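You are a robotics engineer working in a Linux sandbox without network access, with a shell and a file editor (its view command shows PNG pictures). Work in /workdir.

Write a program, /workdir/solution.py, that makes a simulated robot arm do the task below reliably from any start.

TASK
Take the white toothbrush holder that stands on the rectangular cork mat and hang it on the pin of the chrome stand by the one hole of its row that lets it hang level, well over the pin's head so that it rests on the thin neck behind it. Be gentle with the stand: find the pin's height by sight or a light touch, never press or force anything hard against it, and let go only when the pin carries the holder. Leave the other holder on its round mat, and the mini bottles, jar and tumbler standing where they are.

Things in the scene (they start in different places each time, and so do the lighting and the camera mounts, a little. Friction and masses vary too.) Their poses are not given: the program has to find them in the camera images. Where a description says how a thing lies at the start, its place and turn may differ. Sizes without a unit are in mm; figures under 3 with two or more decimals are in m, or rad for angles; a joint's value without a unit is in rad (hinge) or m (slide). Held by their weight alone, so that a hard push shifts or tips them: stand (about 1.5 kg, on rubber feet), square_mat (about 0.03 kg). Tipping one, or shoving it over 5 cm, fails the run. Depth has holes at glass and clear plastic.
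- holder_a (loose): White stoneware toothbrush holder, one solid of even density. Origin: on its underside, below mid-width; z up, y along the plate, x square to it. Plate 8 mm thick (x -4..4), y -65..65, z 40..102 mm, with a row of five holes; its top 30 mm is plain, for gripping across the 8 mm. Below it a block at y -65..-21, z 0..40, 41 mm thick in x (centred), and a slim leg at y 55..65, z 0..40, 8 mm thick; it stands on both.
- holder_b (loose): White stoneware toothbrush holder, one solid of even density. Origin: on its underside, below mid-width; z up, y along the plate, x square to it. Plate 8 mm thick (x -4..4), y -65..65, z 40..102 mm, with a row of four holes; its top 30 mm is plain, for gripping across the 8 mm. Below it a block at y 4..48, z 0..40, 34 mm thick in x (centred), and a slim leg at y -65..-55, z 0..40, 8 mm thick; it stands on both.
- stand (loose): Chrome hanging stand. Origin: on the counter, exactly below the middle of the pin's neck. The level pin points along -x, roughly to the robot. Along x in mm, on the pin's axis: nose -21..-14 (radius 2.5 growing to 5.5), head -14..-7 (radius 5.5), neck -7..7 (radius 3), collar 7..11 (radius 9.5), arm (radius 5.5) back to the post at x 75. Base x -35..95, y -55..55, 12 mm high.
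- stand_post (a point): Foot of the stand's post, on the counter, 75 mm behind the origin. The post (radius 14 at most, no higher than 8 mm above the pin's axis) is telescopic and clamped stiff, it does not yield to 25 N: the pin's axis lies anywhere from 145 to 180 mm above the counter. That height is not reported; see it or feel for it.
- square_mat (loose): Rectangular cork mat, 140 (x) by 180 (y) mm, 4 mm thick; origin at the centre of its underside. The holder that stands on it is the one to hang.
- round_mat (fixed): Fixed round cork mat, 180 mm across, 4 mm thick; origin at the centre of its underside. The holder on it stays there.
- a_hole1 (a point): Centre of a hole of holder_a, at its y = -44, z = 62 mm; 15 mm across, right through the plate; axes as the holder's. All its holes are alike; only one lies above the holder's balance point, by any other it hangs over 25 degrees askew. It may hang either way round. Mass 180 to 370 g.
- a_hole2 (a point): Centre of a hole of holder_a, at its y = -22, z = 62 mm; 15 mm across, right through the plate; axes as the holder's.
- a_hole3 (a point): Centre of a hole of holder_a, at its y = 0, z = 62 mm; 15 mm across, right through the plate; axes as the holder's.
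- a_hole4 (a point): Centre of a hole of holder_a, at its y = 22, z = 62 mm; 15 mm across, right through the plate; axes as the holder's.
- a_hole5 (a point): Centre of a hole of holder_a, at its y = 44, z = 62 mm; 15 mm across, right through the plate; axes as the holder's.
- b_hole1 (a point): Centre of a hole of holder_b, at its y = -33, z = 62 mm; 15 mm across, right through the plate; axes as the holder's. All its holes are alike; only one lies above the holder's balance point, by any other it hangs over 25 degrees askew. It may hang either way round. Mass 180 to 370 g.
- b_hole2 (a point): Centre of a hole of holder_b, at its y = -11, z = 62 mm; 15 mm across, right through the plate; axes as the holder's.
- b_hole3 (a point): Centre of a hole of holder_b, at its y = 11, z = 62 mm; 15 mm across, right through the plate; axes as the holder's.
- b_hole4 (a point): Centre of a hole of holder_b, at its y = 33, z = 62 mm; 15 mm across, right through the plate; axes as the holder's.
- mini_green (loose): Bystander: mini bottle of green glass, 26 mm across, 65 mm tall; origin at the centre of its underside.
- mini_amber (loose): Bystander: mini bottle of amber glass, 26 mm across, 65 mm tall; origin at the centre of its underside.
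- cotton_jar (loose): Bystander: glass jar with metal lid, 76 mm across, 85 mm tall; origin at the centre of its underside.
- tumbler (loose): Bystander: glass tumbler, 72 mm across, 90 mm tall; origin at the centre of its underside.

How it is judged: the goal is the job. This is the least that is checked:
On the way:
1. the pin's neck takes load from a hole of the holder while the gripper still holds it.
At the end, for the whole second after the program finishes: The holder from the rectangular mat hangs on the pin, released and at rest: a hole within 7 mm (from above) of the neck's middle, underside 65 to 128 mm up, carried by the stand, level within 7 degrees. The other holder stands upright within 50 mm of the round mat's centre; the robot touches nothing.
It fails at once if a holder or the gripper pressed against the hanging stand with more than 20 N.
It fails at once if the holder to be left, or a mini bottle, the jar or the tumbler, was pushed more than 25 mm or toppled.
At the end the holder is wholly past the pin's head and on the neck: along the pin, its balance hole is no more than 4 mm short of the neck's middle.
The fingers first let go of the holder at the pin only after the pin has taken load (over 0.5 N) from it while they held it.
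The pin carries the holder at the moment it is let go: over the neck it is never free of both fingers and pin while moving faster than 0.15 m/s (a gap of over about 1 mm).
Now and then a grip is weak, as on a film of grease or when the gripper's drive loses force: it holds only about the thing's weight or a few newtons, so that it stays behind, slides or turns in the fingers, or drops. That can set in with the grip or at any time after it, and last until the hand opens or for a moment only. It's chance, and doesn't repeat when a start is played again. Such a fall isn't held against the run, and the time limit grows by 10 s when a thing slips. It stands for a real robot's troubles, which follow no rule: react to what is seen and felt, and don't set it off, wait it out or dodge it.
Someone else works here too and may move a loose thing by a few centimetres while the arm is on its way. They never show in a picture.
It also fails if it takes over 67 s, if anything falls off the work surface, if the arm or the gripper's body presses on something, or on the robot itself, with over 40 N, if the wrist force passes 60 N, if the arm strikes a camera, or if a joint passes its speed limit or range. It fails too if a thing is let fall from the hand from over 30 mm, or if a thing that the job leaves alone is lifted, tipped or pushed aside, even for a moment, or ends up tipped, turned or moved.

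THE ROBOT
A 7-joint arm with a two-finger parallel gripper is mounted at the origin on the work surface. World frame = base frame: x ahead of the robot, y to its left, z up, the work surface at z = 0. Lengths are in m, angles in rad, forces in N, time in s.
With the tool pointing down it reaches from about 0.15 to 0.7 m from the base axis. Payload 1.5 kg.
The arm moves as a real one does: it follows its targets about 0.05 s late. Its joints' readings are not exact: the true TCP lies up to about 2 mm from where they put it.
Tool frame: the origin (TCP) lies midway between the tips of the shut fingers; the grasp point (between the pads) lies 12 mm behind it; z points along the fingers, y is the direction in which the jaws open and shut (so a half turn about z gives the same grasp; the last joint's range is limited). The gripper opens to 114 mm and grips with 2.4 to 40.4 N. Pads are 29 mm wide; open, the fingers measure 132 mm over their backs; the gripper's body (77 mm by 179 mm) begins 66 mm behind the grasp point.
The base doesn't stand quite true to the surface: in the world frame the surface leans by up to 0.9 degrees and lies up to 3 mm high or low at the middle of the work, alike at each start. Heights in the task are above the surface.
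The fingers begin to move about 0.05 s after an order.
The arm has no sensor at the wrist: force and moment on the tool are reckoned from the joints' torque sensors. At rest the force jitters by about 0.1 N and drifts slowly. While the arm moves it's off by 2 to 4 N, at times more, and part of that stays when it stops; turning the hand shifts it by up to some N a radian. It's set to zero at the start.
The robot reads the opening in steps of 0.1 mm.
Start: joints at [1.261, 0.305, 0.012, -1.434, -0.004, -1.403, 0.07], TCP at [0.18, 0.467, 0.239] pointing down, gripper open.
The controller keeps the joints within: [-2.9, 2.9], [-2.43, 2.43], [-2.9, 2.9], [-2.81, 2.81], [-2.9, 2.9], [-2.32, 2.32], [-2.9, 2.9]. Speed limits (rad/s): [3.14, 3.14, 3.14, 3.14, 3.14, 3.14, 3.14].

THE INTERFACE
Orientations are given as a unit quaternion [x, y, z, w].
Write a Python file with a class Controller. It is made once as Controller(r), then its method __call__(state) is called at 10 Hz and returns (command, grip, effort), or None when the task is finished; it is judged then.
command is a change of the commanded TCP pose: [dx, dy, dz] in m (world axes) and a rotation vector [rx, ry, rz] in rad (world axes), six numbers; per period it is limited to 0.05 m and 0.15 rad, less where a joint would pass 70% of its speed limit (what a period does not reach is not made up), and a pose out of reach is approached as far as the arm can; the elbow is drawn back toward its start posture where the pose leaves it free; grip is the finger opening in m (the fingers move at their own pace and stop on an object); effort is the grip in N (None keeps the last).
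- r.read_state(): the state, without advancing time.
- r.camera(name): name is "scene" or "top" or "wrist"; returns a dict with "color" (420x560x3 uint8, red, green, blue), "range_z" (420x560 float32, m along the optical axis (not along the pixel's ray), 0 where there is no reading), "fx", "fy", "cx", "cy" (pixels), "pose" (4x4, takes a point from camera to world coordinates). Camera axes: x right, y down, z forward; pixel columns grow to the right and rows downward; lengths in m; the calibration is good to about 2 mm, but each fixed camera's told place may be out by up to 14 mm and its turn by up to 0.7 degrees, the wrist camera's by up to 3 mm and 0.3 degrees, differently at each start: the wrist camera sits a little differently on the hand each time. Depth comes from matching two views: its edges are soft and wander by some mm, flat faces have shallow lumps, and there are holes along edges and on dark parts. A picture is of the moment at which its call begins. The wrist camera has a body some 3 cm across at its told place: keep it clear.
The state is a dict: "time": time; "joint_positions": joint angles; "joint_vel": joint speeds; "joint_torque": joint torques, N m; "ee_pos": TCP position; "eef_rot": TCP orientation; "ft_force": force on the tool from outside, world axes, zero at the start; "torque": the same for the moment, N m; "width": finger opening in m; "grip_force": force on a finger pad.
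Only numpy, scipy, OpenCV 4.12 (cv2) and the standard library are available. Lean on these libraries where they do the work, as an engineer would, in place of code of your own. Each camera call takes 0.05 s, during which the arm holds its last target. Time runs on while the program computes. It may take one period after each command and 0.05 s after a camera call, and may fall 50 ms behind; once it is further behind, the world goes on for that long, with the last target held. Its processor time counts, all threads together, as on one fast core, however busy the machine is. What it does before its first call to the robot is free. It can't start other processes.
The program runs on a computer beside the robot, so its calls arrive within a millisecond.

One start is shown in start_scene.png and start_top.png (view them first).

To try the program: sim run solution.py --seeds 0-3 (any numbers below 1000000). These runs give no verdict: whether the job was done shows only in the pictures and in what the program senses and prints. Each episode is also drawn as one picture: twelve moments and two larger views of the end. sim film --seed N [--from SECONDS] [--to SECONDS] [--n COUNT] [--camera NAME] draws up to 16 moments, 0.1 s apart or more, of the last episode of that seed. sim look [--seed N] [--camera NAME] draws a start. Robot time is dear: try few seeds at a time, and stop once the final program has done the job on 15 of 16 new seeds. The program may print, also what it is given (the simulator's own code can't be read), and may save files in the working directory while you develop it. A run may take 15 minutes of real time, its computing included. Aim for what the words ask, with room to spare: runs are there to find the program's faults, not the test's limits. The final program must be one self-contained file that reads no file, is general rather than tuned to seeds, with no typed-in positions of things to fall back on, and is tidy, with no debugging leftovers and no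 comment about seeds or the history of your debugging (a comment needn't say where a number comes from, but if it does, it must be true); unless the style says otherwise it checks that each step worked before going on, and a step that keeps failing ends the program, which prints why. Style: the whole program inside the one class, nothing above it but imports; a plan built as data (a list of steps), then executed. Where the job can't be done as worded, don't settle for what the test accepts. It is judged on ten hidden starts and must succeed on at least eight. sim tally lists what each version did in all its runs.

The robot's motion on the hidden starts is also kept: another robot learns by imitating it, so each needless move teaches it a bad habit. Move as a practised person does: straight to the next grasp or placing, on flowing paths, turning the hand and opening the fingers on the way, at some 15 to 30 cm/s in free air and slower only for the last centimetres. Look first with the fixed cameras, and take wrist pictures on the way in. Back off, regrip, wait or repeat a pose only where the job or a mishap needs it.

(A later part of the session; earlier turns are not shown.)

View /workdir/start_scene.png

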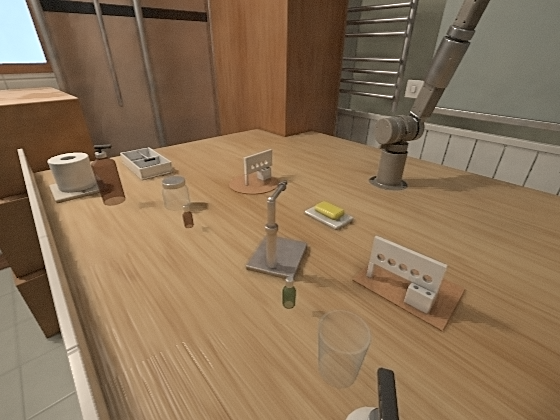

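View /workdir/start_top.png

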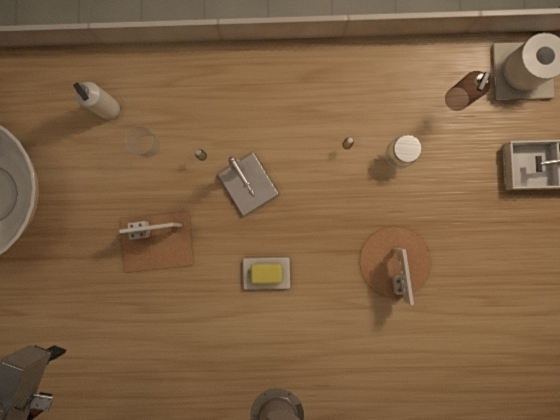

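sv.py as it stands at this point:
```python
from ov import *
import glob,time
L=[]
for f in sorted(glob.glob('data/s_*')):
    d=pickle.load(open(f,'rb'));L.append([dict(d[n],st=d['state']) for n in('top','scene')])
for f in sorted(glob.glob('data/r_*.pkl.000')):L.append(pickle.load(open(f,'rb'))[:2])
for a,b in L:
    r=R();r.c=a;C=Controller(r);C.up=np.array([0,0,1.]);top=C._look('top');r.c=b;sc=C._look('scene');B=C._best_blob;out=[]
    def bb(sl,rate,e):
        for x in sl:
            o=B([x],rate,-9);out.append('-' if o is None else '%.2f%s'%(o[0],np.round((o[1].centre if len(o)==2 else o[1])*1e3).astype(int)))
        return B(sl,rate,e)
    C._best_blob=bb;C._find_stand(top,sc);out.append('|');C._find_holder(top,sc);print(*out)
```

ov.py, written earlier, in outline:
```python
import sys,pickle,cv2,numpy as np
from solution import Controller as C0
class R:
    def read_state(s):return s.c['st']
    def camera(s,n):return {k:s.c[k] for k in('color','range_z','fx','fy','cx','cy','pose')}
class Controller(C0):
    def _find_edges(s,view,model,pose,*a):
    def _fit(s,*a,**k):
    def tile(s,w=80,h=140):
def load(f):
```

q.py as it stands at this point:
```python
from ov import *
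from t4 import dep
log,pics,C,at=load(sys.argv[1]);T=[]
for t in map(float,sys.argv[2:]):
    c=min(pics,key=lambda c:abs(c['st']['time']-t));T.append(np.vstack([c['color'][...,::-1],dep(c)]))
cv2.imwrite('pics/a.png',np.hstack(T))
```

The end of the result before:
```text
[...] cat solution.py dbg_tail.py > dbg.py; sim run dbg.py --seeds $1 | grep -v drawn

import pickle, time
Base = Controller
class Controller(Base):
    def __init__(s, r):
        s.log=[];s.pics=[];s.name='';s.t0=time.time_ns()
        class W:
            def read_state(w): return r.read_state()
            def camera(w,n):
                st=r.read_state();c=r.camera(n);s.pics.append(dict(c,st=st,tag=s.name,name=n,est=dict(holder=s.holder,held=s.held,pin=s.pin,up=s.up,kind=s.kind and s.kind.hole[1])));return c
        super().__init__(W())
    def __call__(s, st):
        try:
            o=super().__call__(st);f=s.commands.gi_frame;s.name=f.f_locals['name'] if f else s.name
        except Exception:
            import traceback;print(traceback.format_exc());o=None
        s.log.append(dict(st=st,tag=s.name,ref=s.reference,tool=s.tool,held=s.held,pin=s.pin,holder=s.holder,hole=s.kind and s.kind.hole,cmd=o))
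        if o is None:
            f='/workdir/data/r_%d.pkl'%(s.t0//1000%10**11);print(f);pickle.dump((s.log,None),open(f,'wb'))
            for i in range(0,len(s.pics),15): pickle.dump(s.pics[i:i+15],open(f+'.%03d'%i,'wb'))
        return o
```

```bash
cd /workdir && sed -n 958,1010p solution.py; cp solution.py v_before.py
cat > mont.py <<'E'
import glob,pickle,cv2,numpy as np
F=sorted(glob.glob('data/s_*'))+sorted(glob.glob('old/s_*'))
T=[]
for i,f in enumerate(F):
    d=pickle.load(open(f,'rb'));im=d['top']['color'][...,::-1].copy();cv2.putText(im,str(i),(5,30),0,1,(0,0,255),2);T.append(im)
for k in range(3):
    t=T[k*12:k*12+12];t+=[T[0]*0]*(12-len(t));cv2.imwrite(f'pics/m{k}.png',np.vstack([np.hstack(t[j:j+4]) for j in(0,4,8)]))
d=pickle.load(open(F[0],'rb'));cv2.imwrite('pics/a.png',cv2.resize(np.hstack([d['top']['color'],d['scene']['color']])[...,::-1],None,fx=1.8,fy=1.8,interpolation=cv2.INTER_CUBIC))
E
python3 mont.py; python3 sv.py
```

View /workdir/pics/a.png

View /workdir/pics/m0.png

```text
        if len(core) < 30:
            return None
        for _ in range(2):
            pose = self._fit(view, self.pin_model, pose, core, (0, *freedom[1:]), use_edges=True)
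        return pose if self._agreement(self.pin_model, pose, core) > 0.8 else None

    def _see_hanging(self, view):
        """From the plate's top edge: the hole's place along and over the pin, and the tilt."""
        local = cv2.transform(view.points, np.linalg.inv(self.pin)[:3])
        x, y, z = cv2.split(local)
        top = local[view.valid & self._smooth(view) & (abs(x) < 0.03) & (abs(y) < 0.09)
                    & (abs(z - 0.035) < 0.015)]
        if len(top) < 100:
            raise self.Failed("the holder is not seen on the pin")
        along, height = np.polyfit(top[:, 1], top[:, ::2], 1).T
        return along[1], height[1] - (self.PLATE_TOP - self.HOLE_Z), np.arctan(height[0])

    def _tool(self, state):
        return self._pose(state["ee_pos"], Rotation.from_quat(state["eef_rot"]).as_rotvec())
1.62[602  -5] 1.62[602  -7] 1.64[602  -6] | 0.18[520 309] 0.22[519 307] 0.22[512 305]
1.60[524 -14] 1.60[524 -14] 1.63[524 -15] | 0.75[470 199] 0.78[470 196] 0.76[466 194]
1.38[636  23] 1.36[638  22] 1.38[636  22] | 0.54[ 353 -376] 0.53[ 352 -376] 0.56[ 351 -375]
1.72[513 -31] 1.71[511 -31] - | 0.57[444 419] 0.57[444 414] 0.57[458 390]
1.45[586  82] 1.44[584  84] 1.46[584  82] | 0.76[ 495 -198] 0.76[ 494 -196] 0.73[ 502 -191]
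1.60[ 613 -122] 1.59[ 615 -123] - | 0.93[424 351] 0.94[425 346] 0.92[409 347]
1.51[627 -73] 1.52[626 -73] 1.51[627 -74] | 0.43[427 388] 0.39[428 384] 0.44[421 379]
1.61[648   3] 1.62[649   3] - | 0.51[ 560 -292] 0.47[ 560 -289] 0.50[ 541 -298]
1.70[512  36] 1.71[513  34] - | 0.45[351 265] 0.44[352 262] 0.46[352 266]
1.51[670 -35] 1.54[669 -34] 1.47[669 -33] | 0.92[ 517 -215] 0.90[ 516 -217] -0.66[573 375]
1.69[542 -26] 1.68[542 -26] 1.69[541 -25] | 0.32[340 247] 0.31[339 247] 0.30[325 257]
1.64[664  19] 1.66[665  17] - | 0.43[569 365] 0.43[566 361] 0.43[555 383]
1.54[638  15] 1.54[638  14] 1.52[638  15] | 0.68[ 506 -227] 0.69[ 505 -225] 0.70[ 500 -228]
1.43[658  -2] 1.43[657   0] 1.44[659   0] | 0.62[373 349] 0.61[372 346] 0.64[359 349]
1.47[631  63] 1.46[632  61] 1.45[632  63] | 0.66[ 531 -177] 0.65[ 530 -176] 0.63[ 540 -181]
1.65[660  37] 1.65[660  36] 1.67[659  36] | 0.44[491 388] 0.43[491 383] 0.43[499 373]
1.51[595 -16] 1.51[595 -15] 1.51[594 -15] | 0.37[465 253] 0.37[464 250] 0.37[463 256]
1.56[631  11] 1.57[631  11] 1.55[632  11] | 0.36[491 270] 0.37[490 267] 0.36[492 249]
1.54[569 -19] 1.52[570 -18] 1.53[569 -18] | 0.25[ 426 -480] 0.24[ 428 -477] -0.23[484 187]
1.49[643  17] 1.45[641  18] - | 0.34[464 254] 0.33[464 251] 0.33[460 243]
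1.58[ 624 -138] 1.59[ 623 -138] - | 0.31[505 298] 0.32[505 295] 0.31[501 290]
1.58[612  71] 1.60[612  71] 1.60[611  71] | 1.01[359 312] 0.98[359 308] 1.00[361 301]
1.43[595 -81] 1.44[593 -83] - | 0.41[509 188] 0.42[507 187] 0.40[517 168]
1.62[524  54] 1.64[525  53] 1.62[525  54] | 0.27[ 447 -401] 0.27[ 446 -400] 0.27[ 448 -397]
1.58[566 -19] 1.59[565 -17] 1.57[566 -18] | 0.22[ 485 -352] 0.23[ 482 -350] 0.24[ 485 -363]
1.58[675  41] 1.58[674  41] 1.60[675  41] | 0.59[559 399] 0.61[557 395] 0.60[543 400]
1.67[644 -26] 1.67[645 -25] 1.66[644 -26] | 0.31[350 279] 0.27[351 278] 0.31[330 286]
1.61[601 -99] 1.61[ 601 -101] 1.63[601 -99] | 0.50[431 306] 0.50[433 304] 0.56[432 313]
1.61[673 -64] 1.60[674 -63] - | 0.42[461 281] 0.42[463 279] 0.43[448 262]
1.54[669 -22] 1.56[668 -22] - | 0.81[ 607 -223] 0.80[ 604 -220] -0.43[530 397]
```

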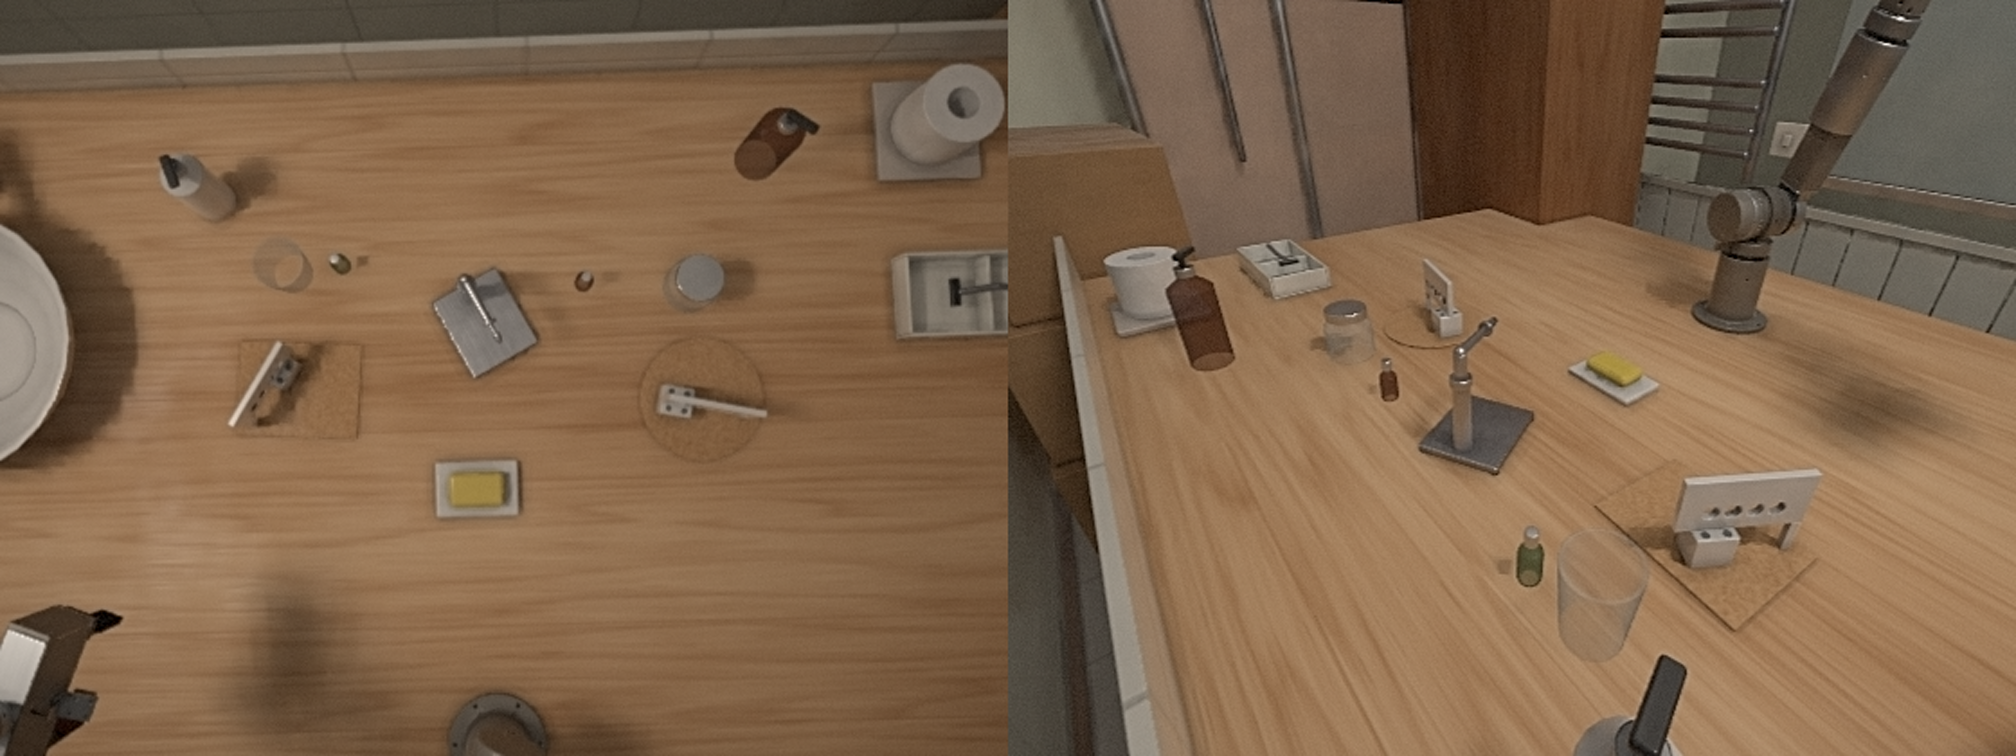

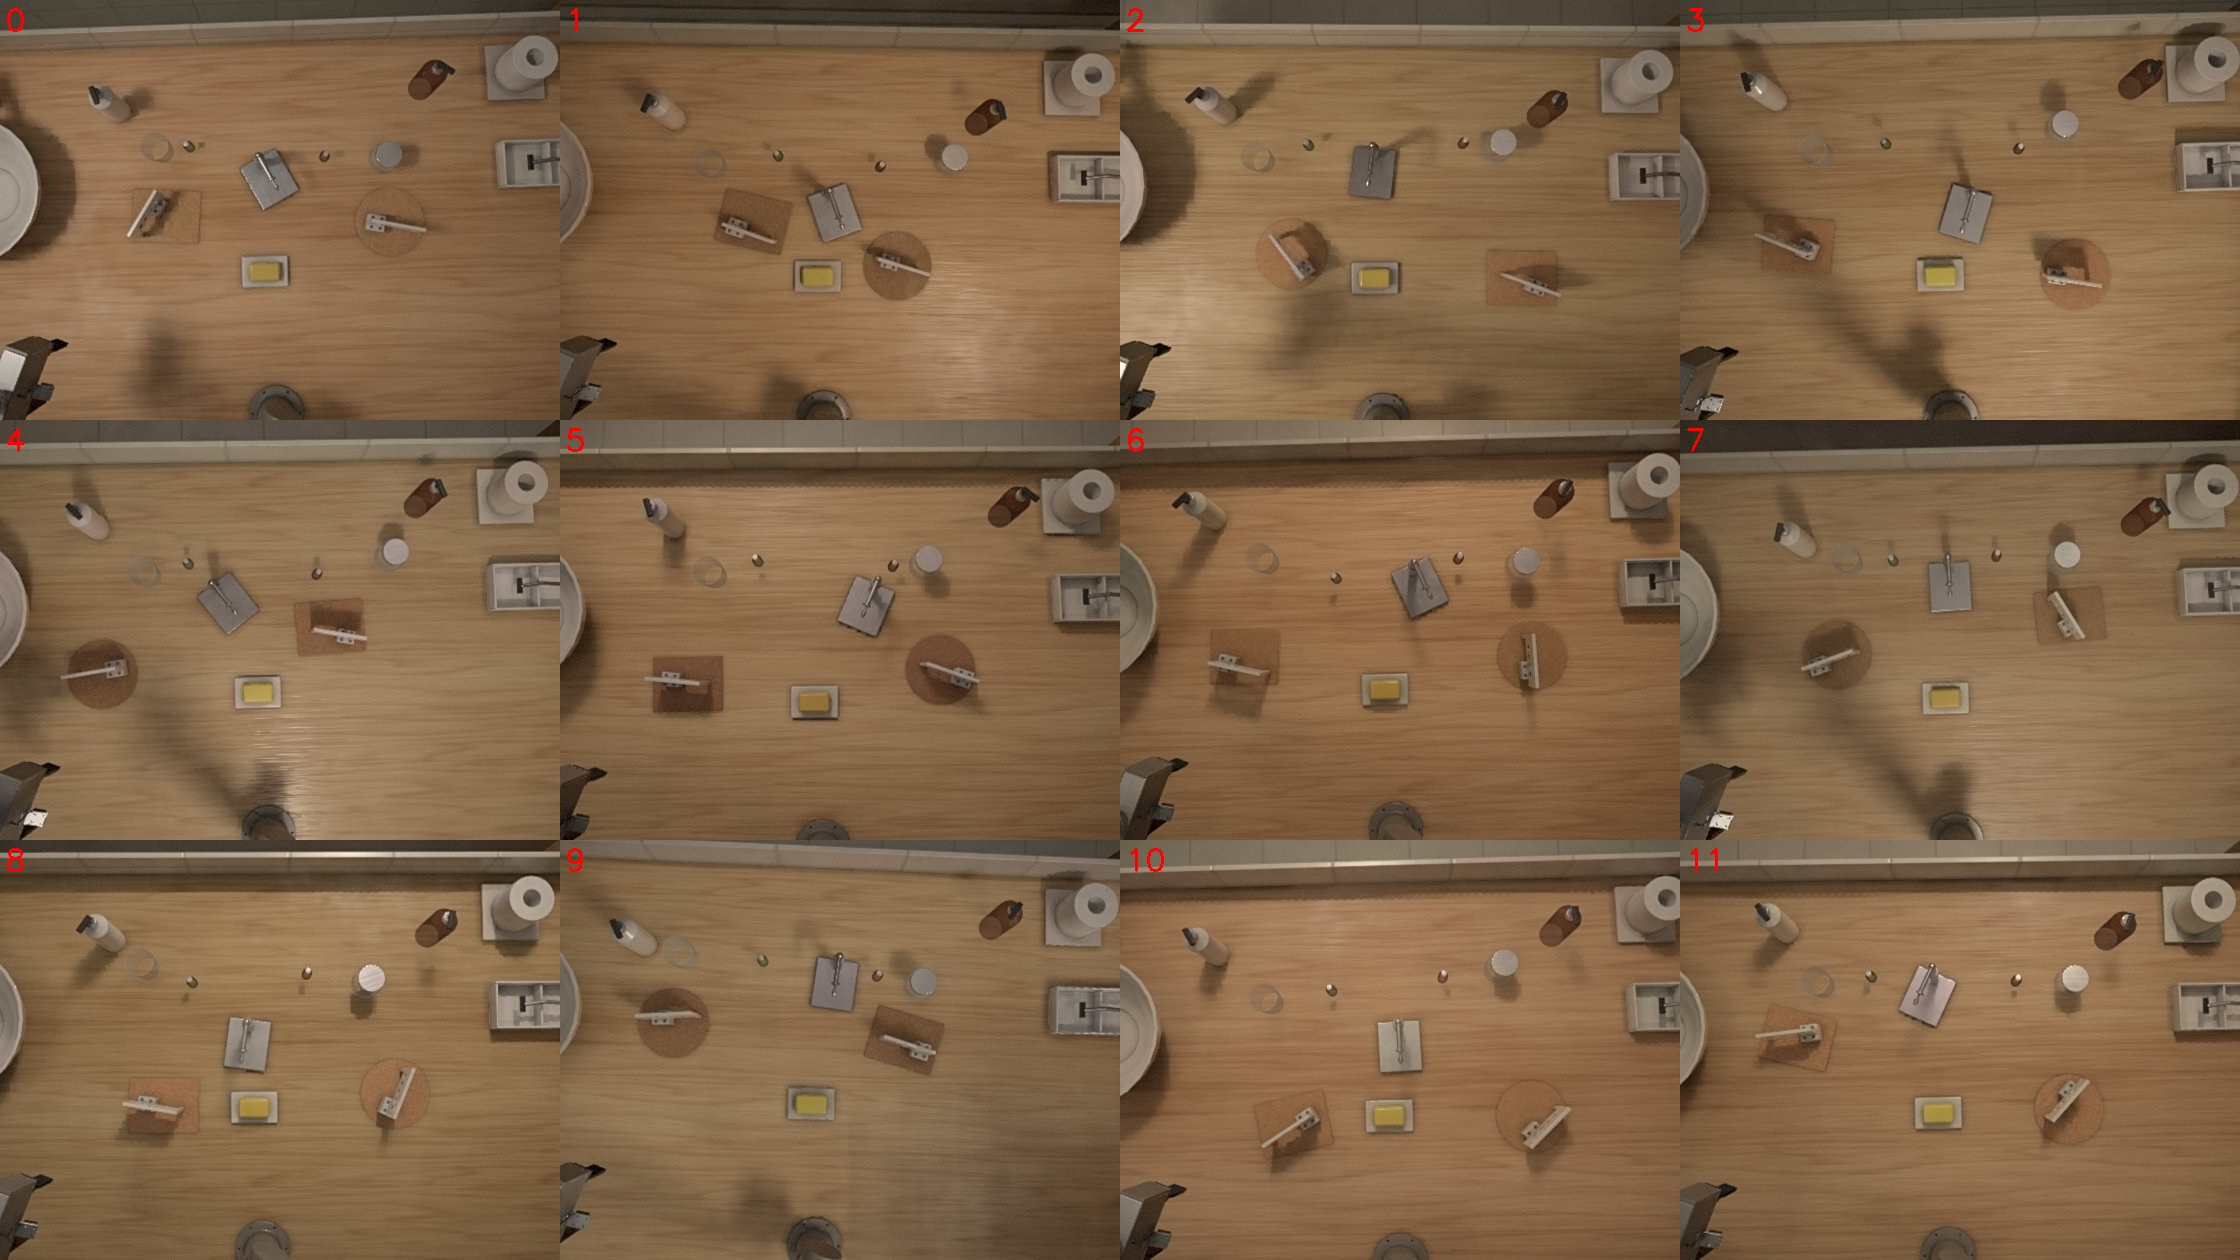

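```bash
cd /workdir && cat > mt.py <<'E'
from ov import *
import glob,time
F=sorted(glob.glob('data/s_*'))+sorted(glob.glob('old/s_*'))
def match(self, view, shape, near, height, yaws,mode):
    cell, search, half, cap = 0.002, 32, 96, 0.04
    ticks = np.arange(-half, half + 1) * cell
    grid = np.stack(np.meshgrid(ticks, ticks, indexing="ij"), -1) + near
    pixels = self._project(view, self._raised(view.plane, grid, height))
    log = np.log(self._sample(view.color, pixels).astype(np.float32) + 8)
    tint = cv2.GaussianBlur(np.dstack([log.mean(2) / 4, np.diff(log, axis=2)]), (0, 0), 0.8)
    rim=cv2.morphologyEx(log.mean(2),cv2.MORPH_BLACKHAT,np.ones((5,5),np.uint8))
    tall=self._sample(self._grow(view.valid&(view.height>.02),1).astype(np.uint8),pixels)>0
    rim=np.minimum(rim,.06)/.06;rim-=cv2.blur(rim,(7,7));rim[tall]=0
    W=lambda a:np.lib.stride_tricks.sliding_window_view(a, (2 * search + 1,) * 2, (0, 1))
    windows = W(tint);rw=W(rim)
    points, normals = shape
    best = (0, near, 0)
    for yaw in yaws:
        turn = self._pose(rotvec=(0, 0, yaw))[:2, :2]
        inner,on, outer = (np.rint((points + step * normals) @ turn.T / cell).astype(int)
                        + half - search for step in (-0.003,0, 0.003))
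        score=0
        if 's' in mode:
            change = np.clip(windows[tuple(inner.T)] - windows[tuple(outer.T)], -cap, cap)
            score = np.linalg.norm(change.mean(0), axis=0) / cap
        if 'r' in mode: score=score+2*rw[tuple(on.T)].mean(0)
        if score.max() > best[0]:
            index = np.unravel_index(score.argmax(), score.shape)
            best = (score.max(), near + (np.array(index) - search) * cell, yaw)
    return best
for i,f in enumerate(F):
    d=pickle.load(open(f,'rb'));r=R();r.c=dict(d['top'],st=d['state']);C=Controller(r);top=C._look('top');r.c=dict(d['scene'],st=d['state']);sc=C._look('scene')
    for b in C._bars(top,top.valid&(top.height>.055),3):
        if 0.09 < b.length < 0.16 and b.width < 0.045 and b.top < 0.115:
            o=[]
            for v,m in((top,'s'),(top,'r'),(top,'sr'),(sc,'s'),(sc,'r'),(sc,'sr')):
                a,c=(match(C,v,sh,b.centre,.004 if v is top else .002,y,m)[0] for sh,y in((C._rectangle(C.MAT_SIZE),np.arange(0,np.pi,.05)),(C._circle(.09),[0])))
                o.append('%.2f/%.2f %+.2f |'%(a,c,a-c))
            print('%2d %4d'%(i,b.centre[1]*1e3),*o)
E
python3 mt.py
```

```text
 0  309 0.56/0.39 +0.17 | 0.61/0.27 +0.35 | 0.85/0.47 +0.38 | 0.70/0.57 +0.13 | 0.52/0.26 +0.26 | 0.93/0.68 +0.25 |
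 0 -319 0.52/0.35 +0.16 | 0.43/0.73 -0.30 | 0.65/0.94 -0.29 | 0.69/0.66 +0.03 | 0.39/0.29 +0.10 | 0.75/0.90 -0.15 |
 1  199 1.35/0.51 +0.84 | 0.41/0.25 +0.16 | 1.55/0.61 +0.94 | 1.26/0.42 +0.84 | 0.36/0.27 +0.09 | 1.58/0.50 +1.07 |
 1 -184 0.75/1.58 -0.83 | 0.40/0.29 +0.11 | 0.77/1.43 -0.65 | 0.68/1.28 -0.61 | 0.24/0.26 -0.02 | 0.76/1.36 -0.60 |
 2  225 0.81/1.01 -0.20 | 0.37/0.39 -0.02 | 0.92/1.35 -0.43 | 0.77/1.10 -0.33 | 0.34/0.49 -0.15 | 0.84/1.56 -0.72 |
 2 -376 0.98/0.45 +0.54 | 0.65/0.27 +0.38 | 1.45/0.53 +0.92 | 0.86/0.33 +0.53 | 0.35/0.17 +0.18 | 0.99/0.38 +0.61 |
 3  418 1.06/0.45 +0.61 | 0.47/0.27 +0.21 | 1.42/0.55 +0.87 | 1.17/0.47 +0.70 | 0.36/0.25 +0.11 | 1.48/0.56 +0.91 |
 3 -284 0.78/1.23 -0.45 | 0.36/0.33 +0.03 | 0.86/1.48 -0.63 | 0.70/0.94 -0.25 | 0.21/0.25 -0.04 | 0.81/1.00 -0.19 |
 4 -197 1.36/0.60 +0.76 | 0.45/0.24 +0.21 | 1.56/0.62 +0.94 | 1.28/0.51 +0.76 | 0.42/0.25 +0.17 | 1.51/0.62 +0.89 |
 4  412 0.80/1.60 -0.81 | 0.38/0.24 +0.14 | 0.85/1.55 -0.70 | 0.92/1.28 -0.36 | 0.41/0.30 +0.11 | 1.01/1.56 -0.55 |
 5 -321 0.72/1.39 -0.67 | 0.42/0.30 +0.13 | 0.84/1.33 -0.49 | 0.73/1.38 -0.65 | 0.26/0.24 +0.02 | 0.77/1.43 -0.66 |
 5  350 1.61/0.68 +0.93 | 0.47/0.29 +0.18 | 1.59/0.74 +0.85 | 1.11/0.45 +0.66 | 0.52/0.27 +0.25 | 1.33/0.60 +0.73 |
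 6 -347 0.73/1.00 -0.27 | 0.34/0.35 -0.01 | 0.82/1.29 -0.47 | 0.57/0.74 -0.17 | 0.23/0.27 -0.04 | 0.59/0.93 -0.34 |
 6  388 0.96/0.53 +0.43 | 0.46/0.27 +0.19 | 1.16/0.56 +0.60 | 1.02/0.50 +0.51 | 0.62/0.28 +0.35 | 1.37/0.69 +0.67 |
 7 -291 0.85/0.38 +0.48 | 0.52/0.21 +0.32 | 1.30/0.45 +0.85 | 0.86/0.43 +0.44 | 0.38/0.17 +0.21 | 0.95/0.51 +0.43 |
 7  307 0.69/1.11 -0.42 | 0.35/0.27 +0.08 | 0.76/1.23 -0.48 | 0.78/1.21 -0.43 | 0.36/0.37 -0.02 | 0.87/1.45 -0.58 |
 8 -349 0.64/0.81 -0.18 | 0.42/0.64 -0.22 | 0.77/1.45 -0.68 | 0.73/0.89 -0.17 | 0.23/0.32 -0.09 | 0.79/1.10 -0.32 |
 8  264 0.87/0.42 +0.45 | 0.80/0.28 +0.51 | 1.67/0.67 +1.00 | 1.10/0.45 +0.64 | 0.45/0.24 +0.20 | 1.42/0.56 +0.85 |
 9  373 0.66/1.32 -0.66 | 0.39/0.29 +0.10 | 0.72/1.24 -0.52 | 0.68/0.75 -0.07 | 0.47/0.29 +0.17 | 0.81/0.90 -0.09 |
 9 -215 1.41/0.48 +0.93 | 0.49/0.27 +0.22 | 1.61/0.62 +0.98 | 1.00/0.60 +0.41 | 0.33/0.20 +0.13 | 0.97/0.61 +0.36 |
10 -374 0.57/0.44 +0.12 | 0.38/0.72 -0.34 | 0.71/0.88 -0.17 | 0.73/0.62 +0.11 | 0.21/0.25 -0.04 | 0.76/0.76 +0.00 |
10  246 0.67/0.37 +0.30 | 0.85/0.31 +0.55 | 1.20/0.51 +0.69 | 0.87/0.43 +0.44 | 0.47/0.32 +0.16 | 1.21/0.50 +0.70 |
11  364 0.90/0.38 +0.51 | 0.74/0.27 +0.48 | 1.25/0.51 +0.74 | 0.84/0.59 +0.25 | 0.49/0.32 +0.17 | 1.15/0.65 +0.51 |
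11 -326 0.59/0.51 +0.08 | 0.40/0.77 -0.37 | 0.74/1.20 -0.46 | 0.78/0.61 +0.17 | 0.30/0.29 +0.01 | 0.86/0.69 +0.17 |
12 -226 1.16/0.43 +0.73 | 0.52/0.29 +0.23 | 1.65/0.66 +0.99 | 0.73/0.50 +0.23 | 0.33/0.23 +0.10 | 0.92/0.55 +0.37 |
12  301 0.76/1.57 -0.81 | 0.40/0.26 +0.14 | 0.88/1.46 -0.59 | 0.84/1.45 -0.61 | 0.36/0.36 -0.00 | 0.86/1.66 -0.80 |
13 -296 0.65/0.39 +0.26 | 0.37/0.52 -0.15 | 0.81/0.76 +0.05 | 0.77/0.59 +0.18 | 0.28/0.29 -0.01 | 0.85/0.72 +0.13 |
13  349 1.02/0.47 +0.55 | 0.36/0.27 +0.09 | 1.30/0.58 +0.72 | 1.11/0.46 +0.65 | 0.44/0.28 +0.17 | 1.38/0.56 +0.82 |
14 -176 0.94/0.37 +0.57 | 0.49/0.22 +0.27 | 1.25/0.43 +0.82 | 0.77/0.50 +0.28 | 0.36/0.20 +0.16 | 0.96/0.48 +0.48 |
14  344 0.59/1.09 -0.50 | 0.40/0.26 +0.14 | 0.71/1.01 -0.30 | 0.73/1.31 -0.58 | 0.43/0.31 +0.12 | 0.86/1.51 -0.66 |
15 -165 0.61/1.26 -0.66 | 0.34/0.23 +0.11 | 0.67/1.25 -0.58 | 0.72/1.22 -0.50 | 0.26/0.26 +0.00 | 0.78/1.28 -0.50 |
15  388 0.81/0.42 +0.39 | 0.55/0.27 +0.28 | 1.31/0.49 +0.82 | 0.91/0.65 +0.26 | 0.58/0.33 +0.25 | 1.39/0.84 +0.55 |
16  252 0.77/0.46 +0.31 | 0.80/0.31 +0.49 | 1.02/0.60 +0.42 | 0.72/0.43 +0.29 | 0.60/0.28 +0.33 | 1.09/0.57 +0.52 |
16 -354 0.63/0.42 +0.22 | 0.43/0.57 -0.14 | 0.84/0.91 -0.08 | 0.75/0.62 +0.13 | 0.28/0.23 +0.04 | 0.83/0.77 +0.06 |
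17 -172 0.55/0.58 -0.03 | 0.39/0.58 -0.19 | 0.73/0.88 -0.15 | 0.68/0.70 -0.03 | 0.33/0.47 -0.14 | 0.74/0.95 -0.21 |
17  270 0.76/0.39 +0.37 | 0.63/0.24 +0.40 | 0.99/0.48 +0.51 | 0.71/0.42 +0.30 | 0.41/0.27 +0.13 | 0.97/0.54 +0.43 |
18  176 0.64/0.86 -0.22 | 0.43/0.31 +0.12 | 0.74/1.10 -0.36 | 0.72/1.09 -0.37 | 0.36/0.34 +0.02 | 0.87/1.26 -0.38 |
18 -480 0.67/0.40 +0.27 | 0.40/0.32 +0.08 | 0.92/0.59 +0.33 | 1.03/0.38 +0.66 | 0.34/0.17 +0.17 | 1.15/0.51 +0.64 |
19 -322 0.58/0.89 -0.31 | 0.33/0.25 +0.09 | 0.63/1.04 -0.41 | 0.72/0.97 -0.26 | 0.32/0.26 +0.06 | 0.73/0.99 -0.26 |
19  253 0.77/0.39 +0.39 | 0.51/0.24 +0.27 | 1.10/0.48 +0.62 | 0.84/0.43 +0.41 | 0.42/0.25 +0.18 | 1.01/0.51 +0.49 |
20  298 0.67/0.34 +0.32 | 0.59/0.25 +0.34 | 1.24/0.49 +0.75 | 0.93/0.46 +0.47 | 0.43/0.24 +0.18 | 1.27/0.56 +0.71 |
20 -257 0.70/1.06 -0.35 | 0.40/0.38 +0.01 | 0.73/1.27 -0.54 | 0.72/1.10 -0.39 | 0.23/0.27 -0.04 | 0.73/1.35 -0.62 |
21 -233 0.65/1.59 -0.95 | 0.34/0.26 +0.09 | 0.67/1.37 -0.70 | 0.71/0.91 -0.20 | 0.32/0.23 +0.09 | 0.79/1.01 -0.23 |
21  311 1.44/0.40 +1.04 | 0.38/0.24 +0.14 | 1.37/0.54 +0.83 | 1.19/0.45 +0.74 | 0.38/0.22 +0.16 | 1.43/0.62 +0.82 |
22  187 0.78/0.37 +0.41 | 0.61/0.29 +0.32 | 1.06/0.48 +0.58 | 0.81/0.42 +0.40 | 0.44/0.23 +0.21 | 1.03/0.47 +0.56 |
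22 -389 0.54/0.52 +0.02 | 0.40/0.70 -0.30 | 0.76/1.14 -0.38 | 0.71/0.78 -0.06 | 0.25/0.28 -0.03 | 0.75/0.97 -0.22 |
23 -401 0.68/0.40 +0.28 | 0.74/0.33 +0.41 | 0.91/0.49 +0.42 | 0.76/0.41 +0.35 | 0.37/0.18 +0.18 | 0.84/0.43 +0.41 |
23  341 0.59/0.79 -0.20 | 0.33/0.39 -0.06 | 0.65/1.11 -0.46 | 0.64/0.95 -0.31 | 0.37/0.39 -0.02 | 0.72/1.28 -0.56 |
24 -352 0.65/0.37 +0.28 | 0.79/0.28 +0.51 | 1.34/0.45 +0.89 | 0.70/0.46 +0.24 | 0.37/0.17 +0.21 | 0.87/0.50 +0.37 |
24  316 0.72/1.06 -0.33 | 0.51/0.45 +0.06 | 0.86/1.27 -0.41 | 0.60/0.98 -0.38 | 0.31/0.52 -0.21 | 0.83/1.43 -0.61 |
25 -161 0.74/1.23 -0.49 | 0.39/0.24 +0.15 | 0.81/1.17 -0.36 | 0.71/1.17 -0.46 | 0.31/0.25 +0.06 | 0.76/1.21 -0.44 |
25  355 1.08/0.35 +0.73 | 0.47/0.23 +0.24 | 1.49/0.43 +1.06 | 1.27/0.42 +0.85 | 0.43/0.23 +0.20 | 1.53/0.51 +1.02 |
26 -357 0.73/1.48 -0.75 | 0.43/0.25 +0.18 | 0.78/1.37 -0.60 | 0.70/1.34 -0.64 | 0.32/0.19 +0.13 | 0.81/1.36 -0.55 |
26  235 1.34/0.50 +0.83 | 0.37/0.33 +0.04 | 1.35/0.58 +0.77 | 1.11/0.54 +0.56 | 0.42/0.29 +0.13 | 1.43/0.60 +0.83 |
27  277 0.72/0.94 -0.21 | 0.38/0.36 +0.02 | 0.87/1.23 -0.37 | 0.79/1.05 -0.26 | 0.37/0.37 +0.00 | 0.81/1.42 -0.61 |
27 -344 0.84/0.48 +0.36 | 0.57/0.26 +0.30 | 1.27/0.53 +0.74 | 0.98/0.53 +0.46 | 0.37/0.17 +0.20 | 1.10/0.54 +0.56 |
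28 -218 0.59/0.97 -0.38 | 0.33/0.24 +0.09 | 0.70/1.04 -0.34 | 0.59/0.99 -0.40 | 0.25/0.20 +0.04 | 0.63/1.06 -0.42 |
28  349 1.12/0.39 +0.73 | 0.40/0.23 +0.17 | 1.34/0.47 +0.87 | 1.10/0.50 +0.60 | 0.59/0.25 +0.35 | 1.62/0.56 +1.06 |
29  410 0.77/1.06 -0.29 | 0.40/0.47 -0.07 | 0.86/1.49 -0.63 | 0.71/0.97 -0.26 | 0.45/0.42 +0.03 | 0.84/1.39 -0.56 |
29 -321 1.17/0.47 +0.70 | 0.45/0.28 +0.16 | 1.51/0.61 +0.89 | 0.90/0.33 +0.58 | 0.41/0.20 +0.21 | 1.11/0.42 +0.69 |
30 -221 0.65/1.13 -0.48 | 0.36/0.28 +0.09 | 0.81/1.12 -0.31 | 0.72/0.88 -0.16 | 0.27/0.26 +0.02 | 0.86/1.04 -0.18 |
30  258 1.53/0.52 +1.02 | 0.37/0.28 +0.10 | 1.60/0.61 +0.98 | 1.32/0.57 +0.75 | 0.42/0.24 +0.18 | 1.48/0.70 +0.78 |
31 -359 0.92/0.38 +0.54 | 0.43/0.29 +0.14 | 1.05/0.54 +0.51 | 1.27/0.55 +0.72 | 0.45/0.23 +0.22 | 1.59/0.61 +0.98 |
31  261 0.72/1.36 -0.64 | 0.41/0.26 +0.15 | 0.79/1.33 -0.55 | 0.76/1.23 -0.47 | 0.31/0.31 +0.01 | 0.76/1.37 -0.60 |
32  226 0.74/0.43 +0.31 | 0.43/0.24 +0.19 | 0.96/0.55 +0.41 | 0.81/0.35 +0.47 | 0.48/0.28 +0.20 | 1.07/0.51 +0.56 |
32 -337 0.58/0.93 -0.34 | 0.35/0.28 +0.07 | 0.67/1.04 -0.37 | 0.70/0.93 -0.24 | 0.27/0.26 +0.01 | 0.82/0.94 -0.12 |
```

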